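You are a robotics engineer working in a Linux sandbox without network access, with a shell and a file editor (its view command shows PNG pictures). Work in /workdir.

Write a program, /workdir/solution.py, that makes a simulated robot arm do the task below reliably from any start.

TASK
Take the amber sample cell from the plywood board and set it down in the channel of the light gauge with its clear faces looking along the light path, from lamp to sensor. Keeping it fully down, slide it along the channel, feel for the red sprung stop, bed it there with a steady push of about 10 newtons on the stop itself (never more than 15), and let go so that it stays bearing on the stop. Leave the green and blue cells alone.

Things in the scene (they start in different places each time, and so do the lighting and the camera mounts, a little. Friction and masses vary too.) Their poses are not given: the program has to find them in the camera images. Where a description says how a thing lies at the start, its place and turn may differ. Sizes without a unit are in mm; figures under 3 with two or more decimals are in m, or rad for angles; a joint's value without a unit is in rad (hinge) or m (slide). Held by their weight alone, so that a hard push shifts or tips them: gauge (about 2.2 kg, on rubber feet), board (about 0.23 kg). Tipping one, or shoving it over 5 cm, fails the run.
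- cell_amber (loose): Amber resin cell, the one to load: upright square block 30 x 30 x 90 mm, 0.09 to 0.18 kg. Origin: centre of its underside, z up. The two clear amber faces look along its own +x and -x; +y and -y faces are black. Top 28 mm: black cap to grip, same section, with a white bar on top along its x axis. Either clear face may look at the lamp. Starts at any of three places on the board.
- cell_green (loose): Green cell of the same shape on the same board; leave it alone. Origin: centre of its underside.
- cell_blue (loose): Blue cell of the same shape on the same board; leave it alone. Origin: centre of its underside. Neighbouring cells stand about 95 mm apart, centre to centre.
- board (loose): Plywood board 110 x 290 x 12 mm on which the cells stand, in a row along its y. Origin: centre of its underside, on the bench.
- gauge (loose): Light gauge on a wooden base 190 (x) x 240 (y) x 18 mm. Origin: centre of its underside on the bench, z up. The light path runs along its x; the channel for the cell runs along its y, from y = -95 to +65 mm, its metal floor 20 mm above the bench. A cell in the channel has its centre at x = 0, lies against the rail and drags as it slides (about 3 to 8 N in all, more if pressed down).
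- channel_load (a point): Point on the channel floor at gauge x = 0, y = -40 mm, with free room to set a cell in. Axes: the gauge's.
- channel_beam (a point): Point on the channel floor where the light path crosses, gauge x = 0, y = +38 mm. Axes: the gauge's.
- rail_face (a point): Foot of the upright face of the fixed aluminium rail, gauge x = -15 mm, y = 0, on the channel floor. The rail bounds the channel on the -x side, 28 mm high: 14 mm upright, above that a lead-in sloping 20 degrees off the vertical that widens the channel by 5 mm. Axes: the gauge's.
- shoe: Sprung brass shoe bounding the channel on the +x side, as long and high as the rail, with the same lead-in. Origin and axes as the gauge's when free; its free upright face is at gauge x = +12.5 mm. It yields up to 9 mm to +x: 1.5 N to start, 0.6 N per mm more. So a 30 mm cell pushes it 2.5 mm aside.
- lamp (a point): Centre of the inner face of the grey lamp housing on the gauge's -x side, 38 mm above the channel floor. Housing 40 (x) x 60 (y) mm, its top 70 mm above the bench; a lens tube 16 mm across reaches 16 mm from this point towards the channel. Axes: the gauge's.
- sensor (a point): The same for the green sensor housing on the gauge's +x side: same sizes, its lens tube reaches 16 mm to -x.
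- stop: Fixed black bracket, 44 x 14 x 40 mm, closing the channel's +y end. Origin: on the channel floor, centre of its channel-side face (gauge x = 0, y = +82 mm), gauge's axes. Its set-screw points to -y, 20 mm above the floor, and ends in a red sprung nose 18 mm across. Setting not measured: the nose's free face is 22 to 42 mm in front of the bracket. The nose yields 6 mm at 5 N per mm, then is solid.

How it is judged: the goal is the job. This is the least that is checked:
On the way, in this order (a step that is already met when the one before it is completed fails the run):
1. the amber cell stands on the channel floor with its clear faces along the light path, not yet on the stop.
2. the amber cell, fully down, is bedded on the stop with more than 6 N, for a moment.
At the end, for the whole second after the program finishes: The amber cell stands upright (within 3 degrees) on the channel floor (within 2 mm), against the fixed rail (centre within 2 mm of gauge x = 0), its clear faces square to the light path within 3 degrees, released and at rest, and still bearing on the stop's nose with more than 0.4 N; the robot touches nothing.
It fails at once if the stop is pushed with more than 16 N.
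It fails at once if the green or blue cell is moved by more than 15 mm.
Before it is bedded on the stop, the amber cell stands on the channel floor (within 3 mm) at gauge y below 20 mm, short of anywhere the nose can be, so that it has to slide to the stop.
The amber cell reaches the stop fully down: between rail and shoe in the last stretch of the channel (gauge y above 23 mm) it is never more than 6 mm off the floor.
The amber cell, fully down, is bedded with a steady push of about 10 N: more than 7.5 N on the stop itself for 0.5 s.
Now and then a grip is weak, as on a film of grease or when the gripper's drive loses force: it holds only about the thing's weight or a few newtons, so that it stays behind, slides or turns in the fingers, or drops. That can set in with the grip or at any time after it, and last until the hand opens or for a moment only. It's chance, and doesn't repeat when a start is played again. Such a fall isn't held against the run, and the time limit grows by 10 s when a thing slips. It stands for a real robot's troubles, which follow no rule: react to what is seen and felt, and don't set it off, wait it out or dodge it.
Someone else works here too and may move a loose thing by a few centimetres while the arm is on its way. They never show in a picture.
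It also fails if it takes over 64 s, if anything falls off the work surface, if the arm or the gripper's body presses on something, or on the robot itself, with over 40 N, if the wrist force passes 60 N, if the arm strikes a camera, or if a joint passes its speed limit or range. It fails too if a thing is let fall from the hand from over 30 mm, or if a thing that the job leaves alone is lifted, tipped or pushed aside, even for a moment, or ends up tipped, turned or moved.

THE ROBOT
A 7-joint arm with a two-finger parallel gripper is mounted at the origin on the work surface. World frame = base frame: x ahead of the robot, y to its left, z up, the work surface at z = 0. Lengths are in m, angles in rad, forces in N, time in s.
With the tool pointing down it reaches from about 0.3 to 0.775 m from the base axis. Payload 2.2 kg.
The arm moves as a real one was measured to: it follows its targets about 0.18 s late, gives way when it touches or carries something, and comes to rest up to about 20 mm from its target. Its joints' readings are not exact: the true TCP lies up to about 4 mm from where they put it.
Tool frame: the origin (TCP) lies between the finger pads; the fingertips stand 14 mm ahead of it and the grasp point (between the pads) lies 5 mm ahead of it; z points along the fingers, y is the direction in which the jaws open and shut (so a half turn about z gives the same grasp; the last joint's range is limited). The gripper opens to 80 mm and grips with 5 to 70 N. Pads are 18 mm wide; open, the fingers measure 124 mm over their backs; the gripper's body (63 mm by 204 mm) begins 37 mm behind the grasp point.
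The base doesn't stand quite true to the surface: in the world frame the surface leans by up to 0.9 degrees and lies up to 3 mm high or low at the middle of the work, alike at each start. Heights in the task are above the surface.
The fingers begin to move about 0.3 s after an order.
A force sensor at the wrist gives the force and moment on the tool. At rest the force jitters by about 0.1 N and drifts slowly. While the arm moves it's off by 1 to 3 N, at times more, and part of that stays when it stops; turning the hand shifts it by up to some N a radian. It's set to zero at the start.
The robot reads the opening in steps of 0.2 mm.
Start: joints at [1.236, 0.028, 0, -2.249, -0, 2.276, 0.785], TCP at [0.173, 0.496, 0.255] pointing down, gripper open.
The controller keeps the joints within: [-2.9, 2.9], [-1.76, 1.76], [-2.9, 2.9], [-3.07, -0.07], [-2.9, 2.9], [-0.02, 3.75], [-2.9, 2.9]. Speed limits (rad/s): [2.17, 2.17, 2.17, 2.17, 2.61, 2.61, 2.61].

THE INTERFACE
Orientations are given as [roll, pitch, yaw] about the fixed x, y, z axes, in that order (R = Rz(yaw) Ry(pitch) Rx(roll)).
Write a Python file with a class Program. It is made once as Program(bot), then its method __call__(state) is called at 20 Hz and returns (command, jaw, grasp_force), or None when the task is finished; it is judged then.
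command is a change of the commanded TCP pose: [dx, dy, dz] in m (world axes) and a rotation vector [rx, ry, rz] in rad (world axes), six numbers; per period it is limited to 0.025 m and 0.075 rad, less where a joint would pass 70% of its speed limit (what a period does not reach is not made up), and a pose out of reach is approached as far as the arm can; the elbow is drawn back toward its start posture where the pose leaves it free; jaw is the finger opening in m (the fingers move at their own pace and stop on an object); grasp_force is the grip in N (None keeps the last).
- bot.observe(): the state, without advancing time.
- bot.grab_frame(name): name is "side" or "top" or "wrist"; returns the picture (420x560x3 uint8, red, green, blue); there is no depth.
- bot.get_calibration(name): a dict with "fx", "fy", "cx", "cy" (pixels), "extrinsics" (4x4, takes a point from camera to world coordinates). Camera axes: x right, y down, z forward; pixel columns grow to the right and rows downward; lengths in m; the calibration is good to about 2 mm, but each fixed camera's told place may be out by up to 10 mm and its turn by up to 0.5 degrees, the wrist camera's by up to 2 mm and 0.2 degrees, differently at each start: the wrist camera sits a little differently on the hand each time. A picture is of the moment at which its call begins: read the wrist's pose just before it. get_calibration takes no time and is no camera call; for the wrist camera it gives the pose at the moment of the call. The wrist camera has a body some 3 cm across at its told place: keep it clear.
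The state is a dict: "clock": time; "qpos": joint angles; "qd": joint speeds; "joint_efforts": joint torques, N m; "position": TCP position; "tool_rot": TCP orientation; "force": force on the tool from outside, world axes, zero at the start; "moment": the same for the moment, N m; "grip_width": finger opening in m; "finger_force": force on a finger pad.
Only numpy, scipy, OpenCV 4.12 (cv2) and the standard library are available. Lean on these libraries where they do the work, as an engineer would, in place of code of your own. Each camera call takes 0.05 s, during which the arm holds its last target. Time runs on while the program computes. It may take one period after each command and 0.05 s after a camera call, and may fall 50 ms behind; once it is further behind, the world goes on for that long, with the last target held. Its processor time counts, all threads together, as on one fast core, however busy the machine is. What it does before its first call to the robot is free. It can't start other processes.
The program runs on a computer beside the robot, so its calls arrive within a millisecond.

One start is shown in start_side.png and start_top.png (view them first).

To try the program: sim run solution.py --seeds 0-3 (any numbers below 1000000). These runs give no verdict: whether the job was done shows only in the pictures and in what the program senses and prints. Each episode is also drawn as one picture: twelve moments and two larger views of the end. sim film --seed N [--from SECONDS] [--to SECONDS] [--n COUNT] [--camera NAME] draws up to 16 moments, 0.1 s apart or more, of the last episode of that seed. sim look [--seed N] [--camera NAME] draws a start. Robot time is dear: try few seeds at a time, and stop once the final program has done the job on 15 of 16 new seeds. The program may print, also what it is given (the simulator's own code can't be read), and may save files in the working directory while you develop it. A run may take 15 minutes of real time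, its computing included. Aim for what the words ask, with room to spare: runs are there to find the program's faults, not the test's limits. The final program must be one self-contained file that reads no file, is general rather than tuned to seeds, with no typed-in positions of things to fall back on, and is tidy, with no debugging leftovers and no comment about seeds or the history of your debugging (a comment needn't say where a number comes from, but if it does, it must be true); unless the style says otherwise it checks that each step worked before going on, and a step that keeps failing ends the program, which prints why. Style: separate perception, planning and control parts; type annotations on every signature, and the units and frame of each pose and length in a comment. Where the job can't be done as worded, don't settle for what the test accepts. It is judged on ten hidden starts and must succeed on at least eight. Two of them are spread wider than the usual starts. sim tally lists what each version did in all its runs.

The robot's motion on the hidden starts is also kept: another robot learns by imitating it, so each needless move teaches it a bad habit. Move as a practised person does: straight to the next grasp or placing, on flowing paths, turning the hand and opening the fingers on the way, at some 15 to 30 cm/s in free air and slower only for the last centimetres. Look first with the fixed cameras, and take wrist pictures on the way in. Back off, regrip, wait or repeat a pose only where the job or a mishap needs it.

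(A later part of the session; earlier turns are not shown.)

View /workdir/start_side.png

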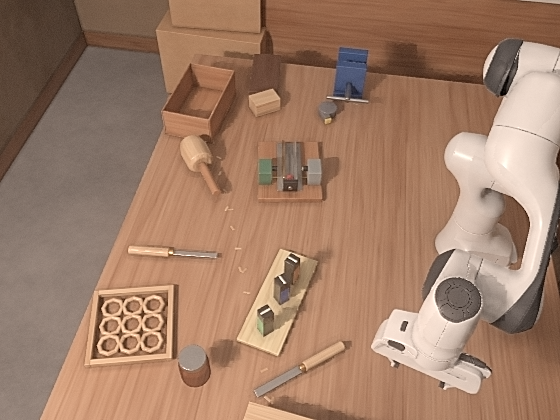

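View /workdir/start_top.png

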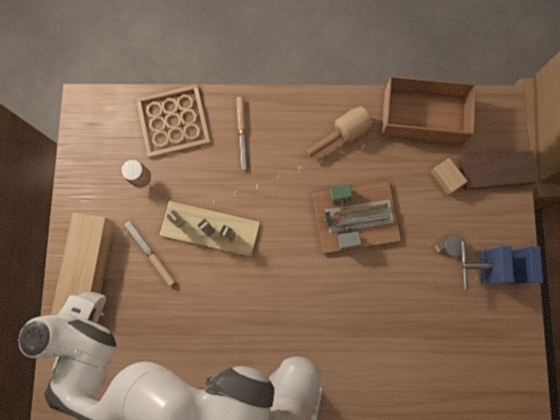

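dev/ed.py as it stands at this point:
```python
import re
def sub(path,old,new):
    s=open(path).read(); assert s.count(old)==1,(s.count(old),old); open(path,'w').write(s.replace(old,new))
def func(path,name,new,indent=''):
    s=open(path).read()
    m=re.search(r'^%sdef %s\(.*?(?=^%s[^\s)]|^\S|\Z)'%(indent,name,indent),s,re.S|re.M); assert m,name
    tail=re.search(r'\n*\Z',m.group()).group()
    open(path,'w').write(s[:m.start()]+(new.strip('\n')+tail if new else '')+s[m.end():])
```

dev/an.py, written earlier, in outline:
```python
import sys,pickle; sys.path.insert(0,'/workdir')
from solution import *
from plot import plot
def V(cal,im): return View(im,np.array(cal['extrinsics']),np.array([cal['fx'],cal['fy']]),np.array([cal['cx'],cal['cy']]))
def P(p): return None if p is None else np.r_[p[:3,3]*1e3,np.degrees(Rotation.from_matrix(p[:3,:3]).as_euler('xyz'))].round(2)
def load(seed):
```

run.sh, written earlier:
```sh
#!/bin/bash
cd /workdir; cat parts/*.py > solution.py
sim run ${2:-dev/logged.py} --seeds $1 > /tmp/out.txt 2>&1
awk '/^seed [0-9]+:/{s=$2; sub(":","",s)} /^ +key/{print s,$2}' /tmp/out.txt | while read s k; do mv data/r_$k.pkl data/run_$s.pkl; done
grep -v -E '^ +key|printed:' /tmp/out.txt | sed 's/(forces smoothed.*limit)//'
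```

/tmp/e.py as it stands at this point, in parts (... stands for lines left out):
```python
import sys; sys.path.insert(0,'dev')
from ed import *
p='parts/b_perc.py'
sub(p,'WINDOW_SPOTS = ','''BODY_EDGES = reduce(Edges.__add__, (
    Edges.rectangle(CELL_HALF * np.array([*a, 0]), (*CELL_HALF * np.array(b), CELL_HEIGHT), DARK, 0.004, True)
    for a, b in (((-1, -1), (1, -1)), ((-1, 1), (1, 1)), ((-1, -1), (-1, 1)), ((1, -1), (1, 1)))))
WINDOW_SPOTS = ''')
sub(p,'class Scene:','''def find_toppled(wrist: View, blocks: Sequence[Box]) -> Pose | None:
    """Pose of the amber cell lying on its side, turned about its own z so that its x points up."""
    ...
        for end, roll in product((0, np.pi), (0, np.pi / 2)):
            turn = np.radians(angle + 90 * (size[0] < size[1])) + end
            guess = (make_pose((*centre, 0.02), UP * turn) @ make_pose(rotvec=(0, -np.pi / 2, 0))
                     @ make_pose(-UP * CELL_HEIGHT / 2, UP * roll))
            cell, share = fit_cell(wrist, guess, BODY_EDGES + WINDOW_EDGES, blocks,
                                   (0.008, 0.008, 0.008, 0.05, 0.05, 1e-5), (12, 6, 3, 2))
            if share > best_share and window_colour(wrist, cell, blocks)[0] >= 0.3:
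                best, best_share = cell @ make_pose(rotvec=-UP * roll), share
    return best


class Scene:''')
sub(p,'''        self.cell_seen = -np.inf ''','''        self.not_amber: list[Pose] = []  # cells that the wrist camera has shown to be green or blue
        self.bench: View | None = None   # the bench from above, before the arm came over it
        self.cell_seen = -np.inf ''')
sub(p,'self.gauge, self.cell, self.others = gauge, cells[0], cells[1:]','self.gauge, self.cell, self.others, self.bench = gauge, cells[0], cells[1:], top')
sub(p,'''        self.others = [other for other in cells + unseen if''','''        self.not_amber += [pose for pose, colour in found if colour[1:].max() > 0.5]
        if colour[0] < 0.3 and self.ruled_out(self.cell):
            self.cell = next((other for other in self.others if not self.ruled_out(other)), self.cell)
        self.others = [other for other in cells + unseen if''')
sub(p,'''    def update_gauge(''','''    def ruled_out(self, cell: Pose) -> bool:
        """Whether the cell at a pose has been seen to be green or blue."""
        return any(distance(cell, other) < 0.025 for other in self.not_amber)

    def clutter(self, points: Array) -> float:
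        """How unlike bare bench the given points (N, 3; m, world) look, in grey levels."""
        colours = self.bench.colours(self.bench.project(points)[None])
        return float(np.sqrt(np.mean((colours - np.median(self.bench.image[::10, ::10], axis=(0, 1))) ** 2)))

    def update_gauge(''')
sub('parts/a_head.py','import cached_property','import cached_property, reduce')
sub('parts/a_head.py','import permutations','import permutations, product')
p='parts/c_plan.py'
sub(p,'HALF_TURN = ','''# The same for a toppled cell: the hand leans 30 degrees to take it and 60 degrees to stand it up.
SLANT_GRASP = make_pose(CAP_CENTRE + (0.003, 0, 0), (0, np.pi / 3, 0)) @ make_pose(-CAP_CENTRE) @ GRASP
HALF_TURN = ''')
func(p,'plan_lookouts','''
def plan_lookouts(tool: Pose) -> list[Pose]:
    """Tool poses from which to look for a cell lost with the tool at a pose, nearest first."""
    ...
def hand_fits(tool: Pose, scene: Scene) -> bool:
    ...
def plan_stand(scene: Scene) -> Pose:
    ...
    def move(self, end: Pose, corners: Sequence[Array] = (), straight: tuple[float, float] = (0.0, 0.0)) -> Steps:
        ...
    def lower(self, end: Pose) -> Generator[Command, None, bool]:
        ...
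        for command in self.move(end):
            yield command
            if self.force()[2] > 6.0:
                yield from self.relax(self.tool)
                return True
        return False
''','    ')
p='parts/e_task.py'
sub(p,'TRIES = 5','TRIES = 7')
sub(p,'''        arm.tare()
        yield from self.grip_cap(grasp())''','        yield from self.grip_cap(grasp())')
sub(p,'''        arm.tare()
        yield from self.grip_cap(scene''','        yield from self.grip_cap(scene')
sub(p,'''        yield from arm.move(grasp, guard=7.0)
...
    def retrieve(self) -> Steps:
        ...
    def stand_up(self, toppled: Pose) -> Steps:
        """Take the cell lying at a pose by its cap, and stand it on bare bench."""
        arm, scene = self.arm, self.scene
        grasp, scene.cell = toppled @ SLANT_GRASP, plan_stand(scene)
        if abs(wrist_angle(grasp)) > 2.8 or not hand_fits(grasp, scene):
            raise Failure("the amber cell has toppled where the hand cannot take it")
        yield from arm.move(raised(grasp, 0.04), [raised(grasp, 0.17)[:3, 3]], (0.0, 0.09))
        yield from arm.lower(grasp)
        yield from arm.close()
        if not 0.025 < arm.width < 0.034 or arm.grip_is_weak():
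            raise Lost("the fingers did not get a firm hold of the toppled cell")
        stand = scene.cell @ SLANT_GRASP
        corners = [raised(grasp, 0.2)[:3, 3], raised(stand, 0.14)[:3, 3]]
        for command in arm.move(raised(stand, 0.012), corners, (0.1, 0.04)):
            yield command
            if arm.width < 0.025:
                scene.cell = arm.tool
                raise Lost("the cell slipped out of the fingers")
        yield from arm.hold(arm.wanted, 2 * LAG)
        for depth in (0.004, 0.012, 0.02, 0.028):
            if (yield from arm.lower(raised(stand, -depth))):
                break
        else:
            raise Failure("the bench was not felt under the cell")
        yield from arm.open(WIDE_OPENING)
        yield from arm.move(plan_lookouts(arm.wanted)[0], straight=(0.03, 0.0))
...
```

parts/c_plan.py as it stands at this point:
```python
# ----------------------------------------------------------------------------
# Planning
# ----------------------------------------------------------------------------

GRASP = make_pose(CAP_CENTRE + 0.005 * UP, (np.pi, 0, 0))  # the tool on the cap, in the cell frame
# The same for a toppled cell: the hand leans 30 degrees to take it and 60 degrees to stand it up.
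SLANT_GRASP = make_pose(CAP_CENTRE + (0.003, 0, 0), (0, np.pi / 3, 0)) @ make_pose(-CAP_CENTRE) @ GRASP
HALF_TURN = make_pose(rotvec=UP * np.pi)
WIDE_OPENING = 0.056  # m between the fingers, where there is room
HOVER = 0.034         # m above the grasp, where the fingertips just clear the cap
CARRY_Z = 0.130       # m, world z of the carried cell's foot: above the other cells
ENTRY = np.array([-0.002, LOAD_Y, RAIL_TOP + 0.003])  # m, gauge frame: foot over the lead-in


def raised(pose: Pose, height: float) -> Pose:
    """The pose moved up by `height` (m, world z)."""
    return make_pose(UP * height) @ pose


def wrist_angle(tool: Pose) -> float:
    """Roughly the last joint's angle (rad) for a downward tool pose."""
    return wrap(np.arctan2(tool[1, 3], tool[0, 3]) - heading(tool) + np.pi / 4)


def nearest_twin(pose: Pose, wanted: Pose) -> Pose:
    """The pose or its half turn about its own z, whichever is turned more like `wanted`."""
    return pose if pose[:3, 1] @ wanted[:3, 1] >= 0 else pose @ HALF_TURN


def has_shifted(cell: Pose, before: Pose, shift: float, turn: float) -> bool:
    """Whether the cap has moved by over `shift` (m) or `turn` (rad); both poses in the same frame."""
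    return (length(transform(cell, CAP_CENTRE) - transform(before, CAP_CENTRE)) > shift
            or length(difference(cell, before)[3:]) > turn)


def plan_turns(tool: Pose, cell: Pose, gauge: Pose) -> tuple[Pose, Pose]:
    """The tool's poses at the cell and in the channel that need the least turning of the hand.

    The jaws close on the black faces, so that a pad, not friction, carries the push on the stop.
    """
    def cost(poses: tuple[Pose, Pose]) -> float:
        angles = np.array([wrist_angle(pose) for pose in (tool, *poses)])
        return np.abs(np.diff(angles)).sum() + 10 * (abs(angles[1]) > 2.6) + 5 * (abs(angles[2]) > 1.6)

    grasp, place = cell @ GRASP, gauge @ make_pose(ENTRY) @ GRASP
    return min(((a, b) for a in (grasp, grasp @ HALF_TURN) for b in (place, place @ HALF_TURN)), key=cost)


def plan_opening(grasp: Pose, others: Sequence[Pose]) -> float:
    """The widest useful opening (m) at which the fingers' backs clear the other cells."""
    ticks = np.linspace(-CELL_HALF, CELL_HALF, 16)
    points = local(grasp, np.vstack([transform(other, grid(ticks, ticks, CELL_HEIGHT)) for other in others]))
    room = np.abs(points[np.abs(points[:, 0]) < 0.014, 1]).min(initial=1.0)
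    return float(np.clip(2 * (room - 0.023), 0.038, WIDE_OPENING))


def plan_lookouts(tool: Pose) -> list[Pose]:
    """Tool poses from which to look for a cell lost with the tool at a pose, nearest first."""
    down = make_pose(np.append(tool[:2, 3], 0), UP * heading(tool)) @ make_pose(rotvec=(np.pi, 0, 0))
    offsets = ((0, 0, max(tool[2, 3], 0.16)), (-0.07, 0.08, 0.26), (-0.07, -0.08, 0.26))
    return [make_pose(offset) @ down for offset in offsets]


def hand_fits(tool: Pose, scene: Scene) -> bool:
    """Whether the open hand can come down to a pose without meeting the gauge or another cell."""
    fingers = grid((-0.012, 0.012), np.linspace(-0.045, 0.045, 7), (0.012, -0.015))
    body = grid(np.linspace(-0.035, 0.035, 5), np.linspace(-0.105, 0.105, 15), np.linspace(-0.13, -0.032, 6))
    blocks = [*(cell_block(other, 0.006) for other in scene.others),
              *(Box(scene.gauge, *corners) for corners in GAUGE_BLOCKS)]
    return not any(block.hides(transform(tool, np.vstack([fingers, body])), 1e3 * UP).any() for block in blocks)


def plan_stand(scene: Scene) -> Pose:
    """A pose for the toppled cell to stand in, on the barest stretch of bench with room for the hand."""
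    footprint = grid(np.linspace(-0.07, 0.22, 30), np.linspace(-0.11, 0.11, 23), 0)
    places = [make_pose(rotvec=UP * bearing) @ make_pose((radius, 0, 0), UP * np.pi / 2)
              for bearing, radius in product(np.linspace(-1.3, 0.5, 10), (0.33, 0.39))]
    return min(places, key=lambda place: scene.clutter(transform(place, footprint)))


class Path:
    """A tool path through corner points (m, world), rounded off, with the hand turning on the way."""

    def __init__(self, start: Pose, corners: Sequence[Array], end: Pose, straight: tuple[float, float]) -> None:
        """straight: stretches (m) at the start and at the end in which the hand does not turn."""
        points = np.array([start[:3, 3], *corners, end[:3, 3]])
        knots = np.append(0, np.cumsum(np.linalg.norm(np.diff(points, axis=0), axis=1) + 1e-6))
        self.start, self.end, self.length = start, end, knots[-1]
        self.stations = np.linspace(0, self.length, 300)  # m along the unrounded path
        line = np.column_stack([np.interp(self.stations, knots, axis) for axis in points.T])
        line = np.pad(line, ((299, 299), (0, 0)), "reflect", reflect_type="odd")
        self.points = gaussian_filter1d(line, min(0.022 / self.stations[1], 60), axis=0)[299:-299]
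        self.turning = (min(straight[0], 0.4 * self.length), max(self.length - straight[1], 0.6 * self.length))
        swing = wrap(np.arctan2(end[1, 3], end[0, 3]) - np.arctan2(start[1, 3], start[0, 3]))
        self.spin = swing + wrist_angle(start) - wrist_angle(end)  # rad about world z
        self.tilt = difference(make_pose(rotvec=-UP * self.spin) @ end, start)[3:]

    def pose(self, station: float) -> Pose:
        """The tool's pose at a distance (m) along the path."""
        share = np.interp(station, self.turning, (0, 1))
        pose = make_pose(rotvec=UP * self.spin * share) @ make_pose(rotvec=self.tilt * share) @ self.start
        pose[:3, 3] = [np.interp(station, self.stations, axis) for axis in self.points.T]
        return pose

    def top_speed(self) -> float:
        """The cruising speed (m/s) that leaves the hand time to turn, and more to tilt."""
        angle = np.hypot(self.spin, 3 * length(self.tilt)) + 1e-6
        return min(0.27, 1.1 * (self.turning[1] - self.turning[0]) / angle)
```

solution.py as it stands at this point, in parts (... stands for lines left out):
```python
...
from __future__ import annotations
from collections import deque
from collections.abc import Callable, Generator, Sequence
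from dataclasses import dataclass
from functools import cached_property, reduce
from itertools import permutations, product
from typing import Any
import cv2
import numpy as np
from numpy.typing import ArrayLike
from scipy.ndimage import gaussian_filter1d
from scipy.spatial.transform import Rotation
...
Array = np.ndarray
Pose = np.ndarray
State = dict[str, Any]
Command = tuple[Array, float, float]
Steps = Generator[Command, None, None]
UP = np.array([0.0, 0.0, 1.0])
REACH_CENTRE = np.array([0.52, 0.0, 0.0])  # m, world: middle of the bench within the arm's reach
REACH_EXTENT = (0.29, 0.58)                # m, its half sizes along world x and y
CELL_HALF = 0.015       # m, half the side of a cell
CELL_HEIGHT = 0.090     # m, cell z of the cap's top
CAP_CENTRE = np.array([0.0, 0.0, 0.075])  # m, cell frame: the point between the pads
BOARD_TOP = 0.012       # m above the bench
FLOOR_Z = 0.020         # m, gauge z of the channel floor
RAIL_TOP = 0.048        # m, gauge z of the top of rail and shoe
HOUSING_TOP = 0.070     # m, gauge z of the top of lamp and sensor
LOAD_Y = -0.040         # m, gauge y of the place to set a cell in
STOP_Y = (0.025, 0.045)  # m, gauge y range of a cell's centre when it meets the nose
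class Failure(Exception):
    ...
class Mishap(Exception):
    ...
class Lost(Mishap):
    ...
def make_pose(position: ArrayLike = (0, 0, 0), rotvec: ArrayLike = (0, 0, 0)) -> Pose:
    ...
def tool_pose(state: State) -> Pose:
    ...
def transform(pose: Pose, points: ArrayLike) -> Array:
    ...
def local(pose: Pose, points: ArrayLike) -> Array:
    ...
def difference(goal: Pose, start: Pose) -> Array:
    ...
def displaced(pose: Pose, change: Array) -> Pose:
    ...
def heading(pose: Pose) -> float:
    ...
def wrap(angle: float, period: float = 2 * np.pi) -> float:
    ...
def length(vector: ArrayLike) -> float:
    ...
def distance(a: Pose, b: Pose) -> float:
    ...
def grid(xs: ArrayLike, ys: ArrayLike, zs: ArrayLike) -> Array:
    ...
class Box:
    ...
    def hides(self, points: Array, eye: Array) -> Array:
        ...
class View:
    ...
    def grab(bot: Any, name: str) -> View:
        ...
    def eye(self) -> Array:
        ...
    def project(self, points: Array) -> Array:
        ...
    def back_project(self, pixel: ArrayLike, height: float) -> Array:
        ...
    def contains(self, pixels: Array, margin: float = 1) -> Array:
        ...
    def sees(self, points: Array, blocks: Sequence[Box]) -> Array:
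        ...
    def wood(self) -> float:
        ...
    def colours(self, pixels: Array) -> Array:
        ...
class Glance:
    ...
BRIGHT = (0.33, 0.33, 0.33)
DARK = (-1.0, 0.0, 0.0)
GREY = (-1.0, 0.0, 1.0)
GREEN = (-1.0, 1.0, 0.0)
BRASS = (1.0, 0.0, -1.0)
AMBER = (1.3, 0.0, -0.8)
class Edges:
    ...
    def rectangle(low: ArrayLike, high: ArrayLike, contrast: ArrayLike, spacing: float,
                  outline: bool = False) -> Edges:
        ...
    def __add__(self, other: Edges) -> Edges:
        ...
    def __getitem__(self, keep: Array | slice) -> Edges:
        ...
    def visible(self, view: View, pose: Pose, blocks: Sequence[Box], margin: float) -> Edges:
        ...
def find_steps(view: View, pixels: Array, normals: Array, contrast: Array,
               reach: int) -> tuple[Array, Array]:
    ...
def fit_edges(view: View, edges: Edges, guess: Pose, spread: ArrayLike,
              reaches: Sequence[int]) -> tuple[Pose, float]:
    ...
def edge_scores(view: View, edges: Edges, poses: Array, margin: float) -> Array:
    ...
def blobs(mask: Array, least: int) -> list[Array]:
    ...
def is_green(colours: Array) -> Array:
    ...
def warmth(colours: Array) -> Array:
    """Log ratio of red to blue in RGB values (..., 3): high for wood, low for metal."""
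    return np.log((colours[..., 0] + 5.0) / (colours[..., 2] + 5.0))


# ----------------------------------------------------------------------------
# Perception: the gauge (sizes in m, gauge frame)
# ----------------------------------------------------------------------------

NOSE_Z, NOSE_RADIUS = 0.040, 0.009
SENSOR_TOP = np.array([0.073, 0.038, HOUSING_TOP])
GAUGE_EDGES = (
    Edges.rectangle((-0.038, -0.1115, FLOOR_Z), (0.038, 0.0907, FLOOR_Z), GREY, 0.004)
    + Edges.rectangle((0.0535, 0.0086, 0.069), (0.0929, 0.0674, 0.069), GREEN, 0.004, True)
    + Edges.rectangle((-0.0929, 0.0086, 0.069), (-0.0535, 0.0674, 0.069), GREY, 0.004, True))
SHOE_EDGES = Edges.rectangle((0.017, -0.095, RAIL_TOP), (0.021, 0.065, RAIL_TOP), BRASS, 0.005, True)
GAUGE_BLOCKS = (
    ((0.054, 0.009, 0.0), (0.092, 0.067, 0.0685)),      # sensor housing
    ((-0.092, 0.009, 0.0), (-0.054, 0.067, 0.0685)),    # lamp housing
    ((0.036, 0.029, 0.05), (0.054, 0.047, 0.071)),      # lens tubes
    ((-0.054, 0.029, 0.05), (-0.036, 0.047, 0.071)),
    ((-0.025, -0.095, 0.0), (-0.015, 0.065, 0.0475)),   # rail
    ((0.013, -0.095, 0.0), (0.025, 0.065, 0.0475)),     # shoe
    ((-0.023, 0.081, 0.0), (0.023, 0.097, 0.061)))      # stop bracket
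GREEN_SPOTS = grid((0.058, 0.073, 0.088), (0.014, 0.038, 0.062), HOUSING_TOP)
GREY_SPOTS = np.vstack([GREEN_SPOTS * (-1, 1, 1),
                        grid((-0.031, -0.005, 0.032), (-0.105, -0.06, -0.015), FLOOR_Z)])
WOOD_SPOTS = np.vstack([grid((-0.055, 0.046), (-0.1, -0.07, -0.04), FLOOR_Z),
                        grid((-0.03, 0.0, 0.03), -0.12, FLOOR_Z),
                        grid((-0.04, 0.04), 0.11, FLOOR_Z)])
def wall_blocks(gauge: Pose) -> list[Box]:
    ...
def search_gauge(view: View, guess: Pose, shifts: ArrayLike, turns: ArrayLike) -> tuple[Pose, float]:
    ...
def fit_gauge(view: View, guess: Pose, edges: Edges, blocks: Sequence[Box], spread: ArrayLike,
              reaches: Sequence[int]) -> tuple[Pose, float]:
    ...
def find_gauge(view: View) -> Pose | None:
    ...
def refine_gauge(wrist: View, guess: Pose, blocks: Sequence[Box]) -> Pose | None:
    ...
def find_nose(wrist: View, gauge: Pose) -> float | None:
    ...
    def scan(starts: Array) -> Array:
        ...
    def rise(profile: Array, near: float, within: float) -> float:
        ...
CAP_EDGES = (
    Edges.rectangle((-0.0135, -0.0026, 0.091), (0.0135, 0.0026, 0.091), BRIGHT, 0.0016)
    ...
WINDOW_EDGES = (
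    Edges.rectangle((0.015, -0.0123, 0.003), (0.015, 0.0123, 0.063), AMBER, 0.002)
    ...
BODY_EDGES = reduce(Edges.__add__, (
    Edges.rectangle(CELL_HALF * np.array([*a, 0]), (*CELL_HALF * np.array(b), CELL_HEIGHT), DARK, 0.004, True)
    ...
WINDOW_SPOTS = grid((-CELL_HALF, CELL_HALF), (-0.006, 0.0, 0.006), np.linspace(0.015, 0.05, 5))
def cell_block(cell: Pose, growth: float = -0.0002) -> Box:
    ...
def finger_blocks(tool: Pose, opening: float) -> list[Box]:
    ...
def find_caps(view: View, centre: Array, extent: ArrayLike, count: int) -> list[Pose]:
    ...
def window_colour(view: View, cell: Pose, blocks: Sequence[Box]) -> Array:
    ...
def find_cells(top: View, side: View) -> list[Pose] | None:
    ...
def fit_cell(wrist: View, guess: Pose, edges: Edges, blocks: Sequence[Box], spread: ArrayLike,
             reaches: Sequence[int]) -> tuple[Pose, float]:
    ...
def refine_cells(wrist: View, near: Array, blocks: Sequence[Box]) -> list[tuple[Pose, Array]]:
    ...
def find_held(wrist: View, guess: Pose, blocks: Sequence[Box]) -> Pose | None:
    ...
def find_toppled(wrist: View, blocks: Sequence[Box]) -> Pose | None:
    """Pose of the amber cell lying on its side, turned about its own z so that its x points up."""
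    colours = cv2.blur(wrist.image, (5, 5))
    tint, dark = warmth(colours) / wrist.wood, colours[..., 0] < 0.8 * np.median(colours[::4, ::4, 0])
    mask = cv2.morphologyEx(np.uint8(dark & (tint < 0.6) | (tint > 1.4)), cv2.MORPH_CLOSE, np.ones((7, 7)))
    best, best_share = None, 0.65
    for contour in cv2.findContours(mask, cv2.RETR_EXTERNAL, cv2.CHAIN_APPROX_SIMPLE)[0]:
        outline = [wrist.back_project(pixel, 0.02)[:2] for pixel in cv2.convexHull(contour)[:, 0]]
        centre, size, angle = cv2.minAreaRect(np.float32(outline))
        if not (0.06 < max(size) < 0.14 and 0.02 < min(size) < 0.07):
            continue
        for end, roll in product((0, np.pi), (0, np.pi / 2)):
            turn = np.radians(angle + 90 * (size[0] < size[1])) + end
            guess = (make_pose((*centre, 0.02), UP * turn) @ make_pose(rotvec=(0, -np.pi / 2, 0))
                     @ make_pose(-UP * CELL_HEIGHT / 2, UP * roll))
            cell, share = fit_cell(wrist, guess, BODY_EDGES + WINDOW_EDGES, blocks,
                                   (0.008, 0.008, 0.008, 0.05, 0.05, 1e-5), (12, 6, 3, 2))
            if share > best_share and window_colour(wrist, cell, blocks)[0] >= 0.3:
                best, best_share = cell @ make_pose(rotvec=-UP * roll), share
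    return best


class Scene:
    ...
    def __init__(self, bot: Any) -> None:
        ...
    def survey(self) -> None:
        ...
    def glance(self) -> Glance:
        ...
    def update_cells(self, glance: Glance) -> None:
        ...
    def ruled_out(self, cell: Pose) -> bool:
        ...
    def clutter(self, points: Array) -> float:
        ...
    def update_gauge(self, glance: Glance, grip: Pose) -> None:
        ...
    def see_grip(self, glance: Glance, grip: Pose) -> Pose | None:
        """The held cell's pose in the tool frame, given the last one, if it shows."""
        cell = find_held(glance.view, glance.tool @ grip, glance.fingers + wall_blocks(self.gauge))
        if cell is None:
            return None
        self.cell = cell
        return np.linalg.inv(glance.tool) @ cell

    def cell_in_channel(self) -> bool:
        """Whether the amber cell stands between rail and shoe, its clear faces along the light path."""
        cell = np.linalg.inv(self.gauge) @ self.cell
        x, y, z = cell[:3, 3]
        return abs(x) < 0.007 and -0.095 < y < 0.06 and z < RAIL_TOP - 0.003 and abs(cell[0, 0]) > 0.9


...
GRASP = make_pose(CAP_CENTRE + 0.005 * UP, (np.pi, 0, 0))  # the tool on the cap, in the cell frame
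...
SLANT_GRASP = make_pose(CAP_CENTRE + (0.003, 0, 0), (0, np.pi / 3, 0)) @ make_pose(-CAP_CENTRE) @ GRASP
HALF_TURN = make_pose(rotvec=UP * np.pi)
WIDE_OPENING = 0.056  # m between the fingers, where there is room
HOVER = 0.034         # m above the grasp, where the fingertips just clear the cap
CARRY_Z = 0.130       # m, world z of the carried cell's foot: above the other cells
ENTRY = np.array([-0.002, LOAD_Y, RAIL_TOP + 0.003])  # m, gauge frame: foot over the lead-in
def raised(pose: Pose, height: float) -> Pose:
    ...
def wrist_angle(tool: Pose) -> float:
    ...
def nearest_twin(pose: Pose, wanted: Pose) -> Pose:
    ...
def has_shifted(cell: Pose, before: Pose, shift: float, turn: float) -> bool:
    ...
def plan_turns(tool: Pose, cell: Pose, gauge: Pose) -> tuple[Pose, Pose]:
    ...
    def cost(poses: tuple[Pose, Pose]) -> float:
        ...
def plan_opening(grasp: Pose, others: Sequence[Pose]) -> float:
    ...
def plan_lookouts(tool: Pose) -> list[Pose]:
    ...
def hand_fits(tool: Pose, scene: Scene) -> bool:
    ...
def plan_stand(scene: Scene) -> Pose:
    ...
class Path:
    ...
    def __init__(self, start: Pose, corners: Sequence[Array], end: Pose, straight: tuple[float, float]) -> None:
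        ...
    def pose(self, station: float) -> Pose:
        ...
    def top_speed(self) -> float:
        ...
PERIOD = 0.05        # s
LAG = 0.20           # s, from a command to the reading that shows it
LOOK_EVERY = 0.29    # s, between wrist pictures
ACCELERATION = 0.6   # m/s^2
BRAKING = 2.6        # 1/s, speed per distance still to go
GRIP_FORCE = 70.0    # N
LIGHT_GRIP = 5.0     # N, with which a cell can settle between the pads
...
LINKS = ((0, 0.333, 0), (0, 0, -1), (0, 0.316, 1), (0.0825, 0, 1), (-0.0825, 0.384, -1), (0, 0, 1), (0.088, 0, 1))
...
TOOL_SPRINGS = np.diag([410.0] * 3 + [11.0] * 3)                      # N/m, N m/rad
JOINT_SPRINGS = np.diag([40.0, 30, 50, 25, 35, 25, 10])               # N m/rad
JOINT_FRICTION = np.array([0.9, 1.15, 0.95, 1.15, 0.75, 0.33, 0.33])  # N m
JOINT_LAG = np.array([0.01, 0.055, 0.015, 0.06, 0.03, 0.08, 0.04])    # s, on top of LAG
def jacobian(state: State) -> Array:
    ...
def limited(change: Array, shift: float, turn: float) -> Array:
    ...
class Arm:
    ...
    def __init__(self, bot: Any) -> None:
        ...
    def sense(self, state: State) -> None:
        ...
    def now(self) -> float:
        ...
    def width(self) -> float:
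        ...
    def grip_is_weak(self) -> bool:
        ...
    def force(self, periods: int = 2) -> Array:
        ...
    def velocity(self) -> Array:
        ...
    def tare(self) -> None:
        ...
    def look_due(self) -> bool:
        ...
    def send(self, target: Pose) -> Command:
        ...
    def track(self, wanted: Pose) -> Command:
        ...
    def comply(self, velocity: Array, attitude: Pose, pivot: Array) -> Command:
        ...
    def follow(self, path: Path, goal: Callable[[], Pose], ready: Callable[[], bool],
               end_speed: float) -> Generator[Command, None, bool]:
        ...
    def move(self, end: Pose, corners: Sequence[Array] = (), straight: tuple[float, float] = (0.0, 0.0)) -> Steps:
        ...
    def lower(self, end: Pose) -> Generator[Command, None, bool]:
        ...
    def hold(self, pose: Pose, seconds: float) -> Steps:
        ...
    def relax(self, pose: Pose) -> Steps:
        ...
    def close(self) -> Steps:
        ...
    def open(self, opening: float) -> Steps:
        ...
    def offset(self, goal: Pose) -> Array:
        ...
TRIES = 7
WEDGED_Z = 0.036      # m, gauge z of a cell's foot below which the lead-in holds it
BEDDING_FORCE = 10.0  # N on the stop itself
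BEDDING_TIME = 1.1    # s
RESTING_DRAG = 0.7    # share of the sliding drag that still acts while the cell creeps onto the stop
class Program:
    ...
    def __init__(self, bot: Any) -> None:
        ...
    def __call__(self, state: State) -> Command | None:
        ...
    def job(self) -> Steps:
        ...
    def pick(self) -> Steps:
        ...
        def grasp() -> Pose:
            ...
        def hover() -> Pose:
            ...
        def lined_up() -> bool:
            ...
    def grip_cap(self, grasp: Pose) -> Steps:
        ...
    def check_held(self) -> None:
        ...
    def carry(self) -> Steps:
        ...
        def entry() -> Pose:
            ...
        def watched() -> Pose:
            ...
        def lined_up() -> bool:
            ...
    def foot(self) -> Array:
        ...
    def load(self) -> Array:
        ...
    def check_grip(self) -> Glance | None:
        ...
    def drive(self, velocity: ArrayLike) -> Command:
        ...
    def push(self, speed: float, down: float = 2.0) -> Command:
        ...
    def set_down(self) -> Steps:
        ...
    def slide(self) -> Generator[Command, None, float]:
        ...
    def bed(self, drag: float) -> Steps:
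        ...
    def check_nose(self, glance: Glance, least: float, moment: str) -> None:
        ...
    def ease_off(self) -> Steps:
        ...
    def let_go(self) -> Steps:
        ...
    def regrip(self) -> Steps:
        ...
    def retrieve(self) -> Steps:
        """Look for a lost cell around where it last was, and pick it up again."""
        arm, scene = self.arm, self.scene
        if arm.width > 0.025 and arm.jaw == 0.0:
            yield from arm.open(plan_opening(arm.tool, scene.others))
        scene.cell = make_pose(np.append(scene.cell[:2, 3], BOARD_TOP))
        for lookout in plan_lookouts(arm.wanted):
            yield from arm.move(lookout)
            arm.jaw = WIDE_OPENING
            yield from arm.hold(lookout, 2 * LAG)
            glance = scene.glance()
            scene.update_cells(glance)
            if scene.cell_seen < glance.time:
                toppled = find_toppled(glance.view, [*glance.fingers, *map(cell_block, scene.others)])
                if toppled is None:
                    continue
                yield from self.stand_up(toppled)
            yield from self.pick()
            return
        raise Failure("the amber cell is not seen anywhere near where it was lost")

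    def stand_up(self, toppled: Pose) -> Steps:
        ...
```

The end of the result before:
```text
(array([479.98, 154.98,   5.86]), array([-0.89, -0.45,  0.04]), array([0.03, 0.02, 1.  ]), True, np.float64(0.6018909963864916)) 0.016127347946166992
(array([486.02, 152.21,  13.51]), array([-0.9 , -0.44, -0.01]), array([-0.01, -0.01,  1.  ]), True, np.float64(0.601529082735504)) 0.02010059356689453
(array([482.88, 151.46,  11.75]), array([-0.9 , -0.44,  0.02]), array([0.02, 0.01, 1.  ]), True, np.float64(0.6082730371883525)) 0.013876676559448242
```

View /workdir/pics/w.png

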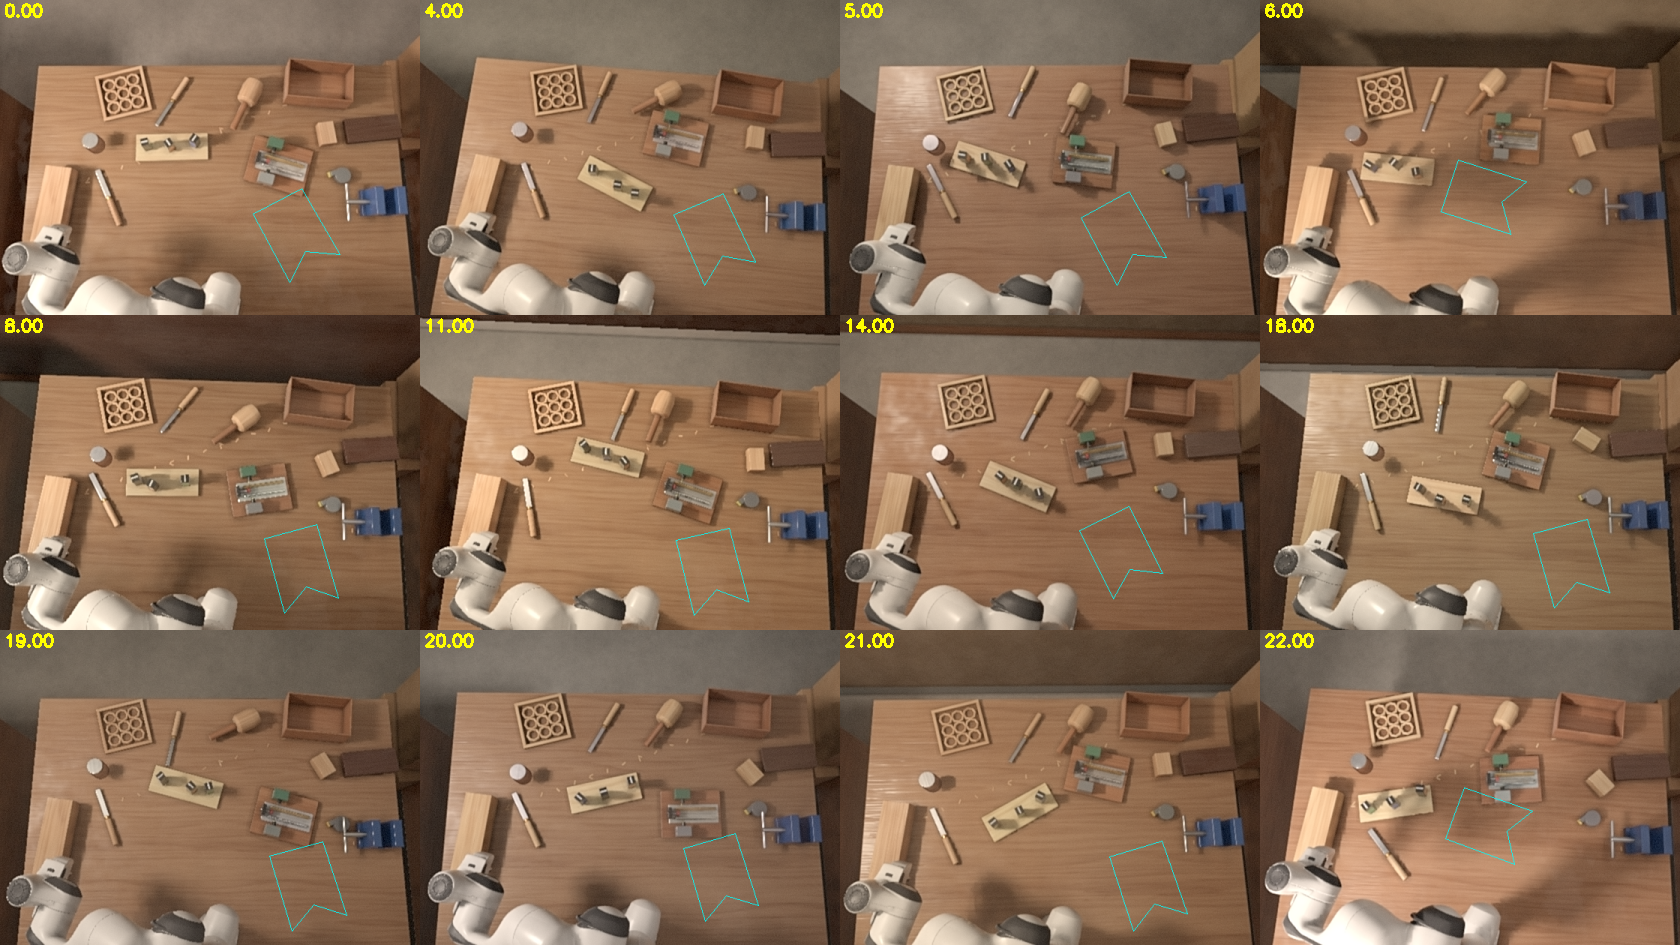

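```bash
cd /workdir; cat > /tmp/e.py <<'E'
import sys; sys.path.insert(0,'dev')
from ed import *
p='parts/b_perc.py'
func(p,'clutter','''
    def clutter(self, points: Array) -> float:
        """Root mean square colour step in a mesh of points (M, N, 3; m, world): low on bare bench."""
        colours = self.bench.colours(self.bench.project(points))
        return float(np.sqrt(np.mean(np.square(np.gradient(colours, axis=(0, 1))))))
''','    ')
sub(p,'''                best, best_share = cell @ make_pose(rotvec=-UP * roll), share
    return best''','''                best, best_share = cell @ make_pose(rotvec=-UP * roll), share
    if best is None:
        return None
    # Its distance is the least sure part, so keep the cap from lying below the bench.
    cap = transform(best, CAP_CENTRE)
    return make_pose(wrist.back_project(wrist.project(cap), max(cap[2], CELL_HALF)) - cap) @ best''')
sub('parts/c_plan.py','grid(np.linspace(-0.07, 0.22, 30), np.linspace(-0.11, 0.11, 23), 0)','grid(np.linspace(-0.1, 0.22, 50), np.linspace(-0.12, 0.12, 40), 0).reshape(50, 40, 3)')
sub('parts/e_task.py','raised(stand, 0.012)','raised(stand, 0.018)')
E
python3 /tmp/e.py
f(){ echo "$2" > dev/fault.json; dev/run.sh $1 dev/faulty.py | grep -v -E '1 run'; }
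f 22 '["carry",0.85,"drop"]'; cp $(ls -t pics/film_*_22.png | head -1) pics/z.png; f 23 '["swap",0,0]';  f 25 '["close",0,"behind"]'
```

View /workdir/pics/z.png

```text
seed 22: ran (10.75 s)
  peaks : {'wrist_N': 2.35, 'joint_speed': 0.33}
    FAULT ['carry', 0.85, 'drop']
    Mishap at 5.5 s: the cell slipped out of the fingers.
    Stopped: the amber cell is not seen anywhere near where it was lost.
seed 22 drawn, picture: /workdir/pics/film_63_22.png
seed 23: ran (20.7 s)
  peaks : {'wrist_N': 13.35, 'joint_speed': 0.31}; upsets: ['gauge was moved 27 mm at 6.6 s']
    FAULT ['swap', 0, 0]
    Pushing with 13.8 N; the sliding drag was 6.0 N.
    With the cell bedded, the nose is pressed in by 2.06 mm.
    With the cell released, the nose is pressed in by 0.85 mm.
    Done: the amber cell is bedded on the stop and released.
seed 23 drawn, picture: /workdir/pics/film_64_23.png
seed 25: ran (23.35 s)
  peaks : {'wrist_N': 12.97, 'joint_speed': 0.32}
    FAULT ['close', 0, 'behind']
    Mishap at 4.0 s: the cell slipped out of the fingers.
    Pushing with 12.8 N; the sliding drag was 4.4 N.
    With the cell bedded, the nose is pressed in by 2.07 mm.
    With the cell released, the nose is pressed in by 0.41 mm.
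    Done: the amber cell is bedded on the stop and released.
seed 25 drawn, picture: /workdir/pics/film_65_25.png
```

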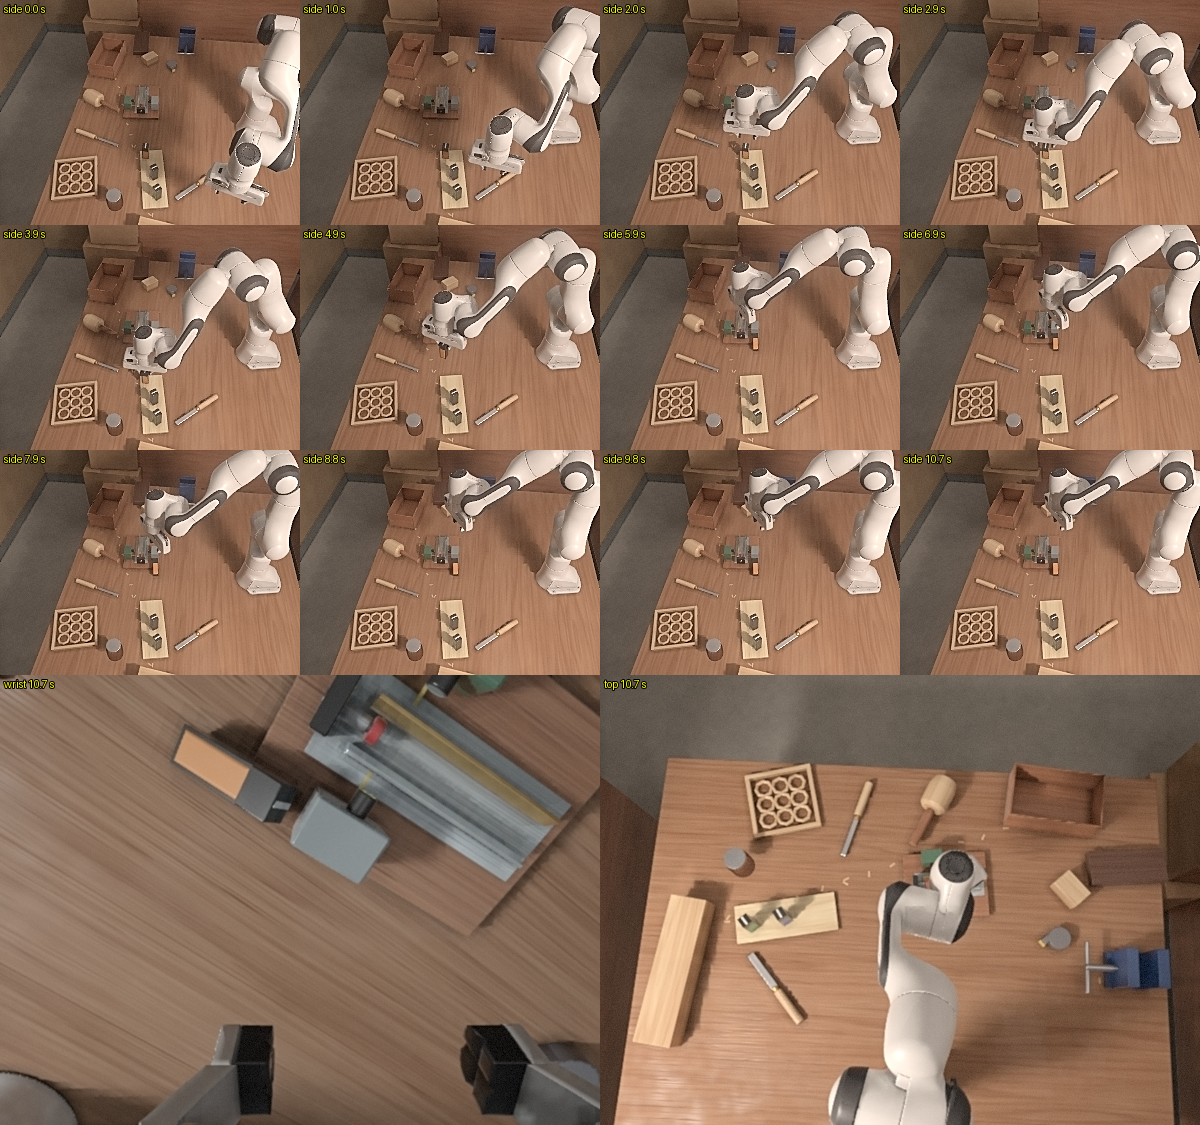

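```bash
cd /workdir; cat > /tmp/e.py <<'E'
import sys; sys.path.insert(0,'dev')
from ed import *
p='parts/b_perc.py'
sub(p,'''    mask = cv2.morphologyEx(np.uint8(dark & (tint < 0.6) | (tint > 1.4)), cv2.MORPH_CLOSE, np.ones((7, 7)))
''','''    mask = np.uint8(dark & (tint < 0.6) | (tint > 1.4))
    for block in blocks:
        corners = wrist.project(transform(block.pose, grid(*zip(block.low, block.high))))
        cv2.fillConvexPoly(mask, cv2.convexHull(np.int32(corners)), 0)
    for operation in (cv2.MORPH_CLOSE, cv2.MORPH_OPEN):
        mask = cv2.morphologyEx(mask, operation, np.ones((9, 9)))
''')
sub(p,'''    def cell_in_channel(''','''    def see_toppled(self, glance: Glance) -> Pose | None:
        """The amber cell's pose, if it shows lying among the other things."""
        gauge = [Box(self.gauge, *corners) for corners in (*GAUGE_BLOCKS, PLATE)]
        return find_toppled(glance.view, [*glance.fingers, *gauge, *map(cell_block, self.others)])

    def cell_in_channel(''')
sub(p,'Edges.rectangle((-0.038, -0.1115, FLOOR_Z), (0.038, 0.0907, FLOOR_Z), GREY','Edges.rectangle(*PLATE, GREY')
sub(p,'GAUGE_EDGES = (','PLATE = ((-0.038, -0.1115, FLOOR_Z), (0.038, 0.0907, FLOOR_Z))  # corners of the metal floor\nGAUGE_EDGES = (')
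sub('parts/e_task.py','find_toppled(glance.view, [*glance.fingers, *map(cell_block, scene.others)])','scene.see_toppled(glance)')
E
python3 /tmp/e.py; cat parts/*.py > solution.py; cat > dev/t14.py <<'E'
from an import *
for seed in sys.argv[1:]:
  L,p=load(seed); sc=Scene(None); sc.gauge=L[-1]['gauge']; sc.others=L[-1]['others']
  for st,cal,im,_,ph in p:
    if ph!='retrieve/hold': continue
    c=sc.see_toppled(Glance(V(cal,im),None,finger_blocks(tool_pose(st),st['grip_width']),0)); print(seed,None if c is None else (transform(c,CAP_CENTRE)*1e3,c[:3,2],c[:3,0],hand_fits(c@SLANT_GRASP,sc),wrist_angle(c@SLANT_GRASP)))
E
python3 dev/t14.py 22
f(){ echo "$2" > dev/fault.json; dev/run.sh $1 dev/faulty.py | grep -v -E '1 run'; }
f 7 '["carry",0.75,"drop"]'; cp $(ls -t pics/film_*_7.png | head -1) pics/z.png
```

View /workdir/pics/z.png

```text
22 None
22 None
22 None
seed 7: ran (44.65 s)
  peaks : {'wrist_N': 13.06, 'joint_speed': 0.62}
    FAULT ['carry', 0.75, 'drop']
    Mishap at 5.8 s: the cell slipped out of the fingers.
    Pushing with 12.9 N; the sliding drag was 4.4 N.
    With the cell bedded, the nose is pressed in by 2.02 mm.
    With the cell released, the nose is pressed in by 0.62 mm.
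    Done: the amber cell is bedded on the stop and released.
seed 7 drawn, picture: /workdir/pics/film_66_7.png
```

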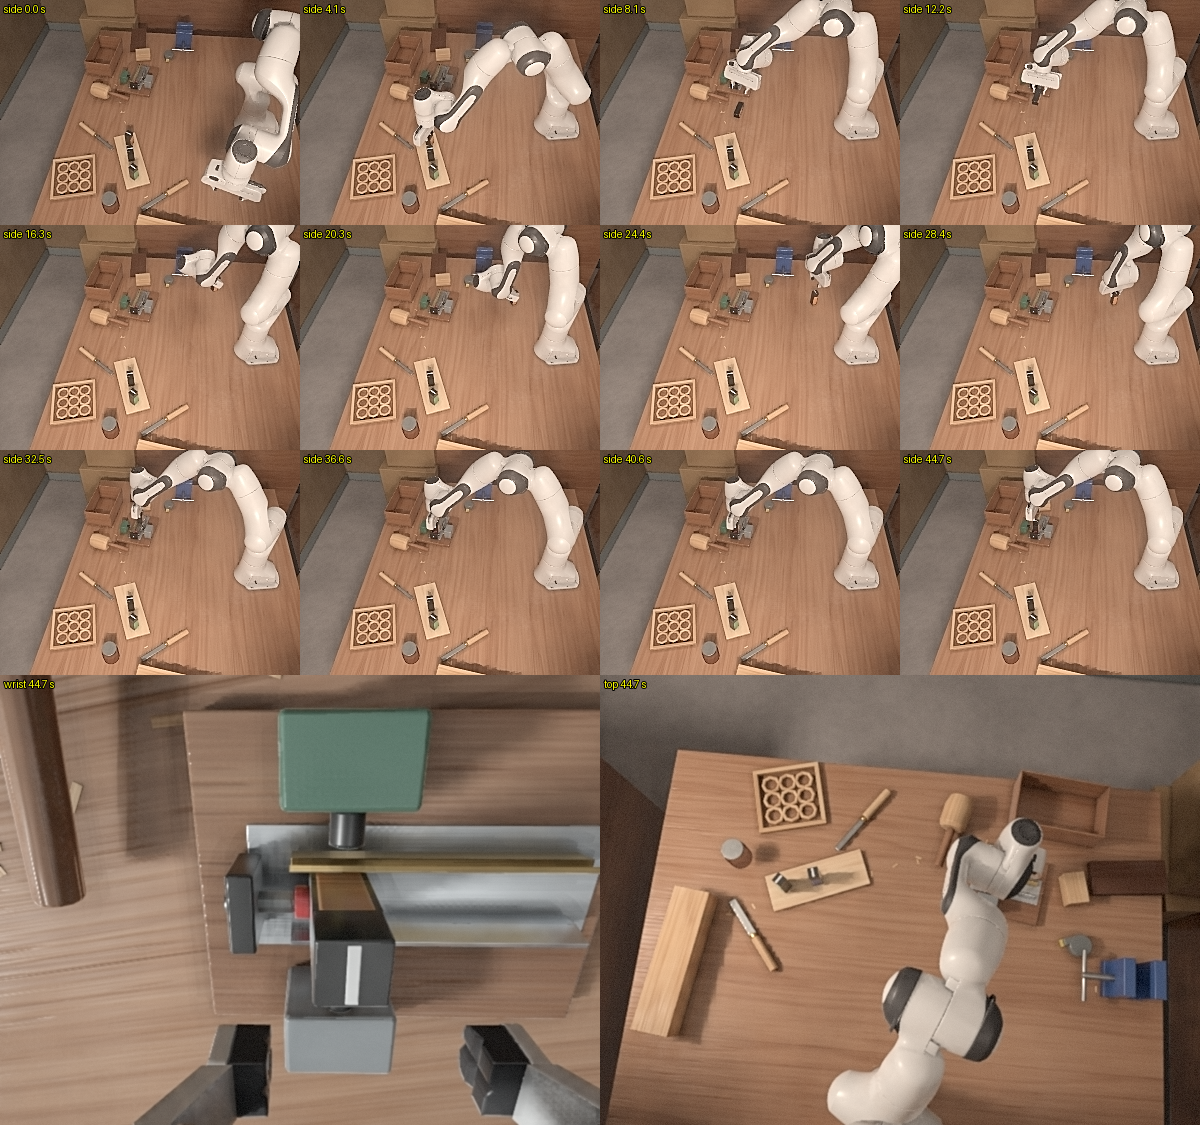

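```bash
cd /workdir; python3 - <<'E'
import sys; sys.path.insert(0,'dev')
from an import *
import solution as S
fe=S.fit_edges
def f(*a): r=fe(*a); print('      fit',len(a[1].points),r[0][:3,3]*1e3,r[0][:3,2],'%.2f'%r[1]); return r
S.fit_edges=f; fc=cv2.findContours; M=[]
def g(m,*a): M.append(m.copy()); return fc(m,*a)
cv2.findContours=g
L,p=load(22); sc=Scene(None); sc.gauge=L[-1]['gauge']; sc.others=L[-1]['others']; o=[]
for st,cal,im,_,ph in p:
    if ph!='retrieve/hold': continue
    print(V(cal,im).wood); sc.see_toppled(Glance(V(cal,im),None,finger_blocks(tool_pose(st),st['grip_width']),0)); o.append(np.vstack([im,np.dstack([M[-1]*255]*3)]))
cv2.imwrite('pics/z.png',np.hstack(o)[...,::-1])
E
```

View /workdir/pics/z.png

```text
0.4021593199736649
0.40195016600071987
0.4054651081081644
```

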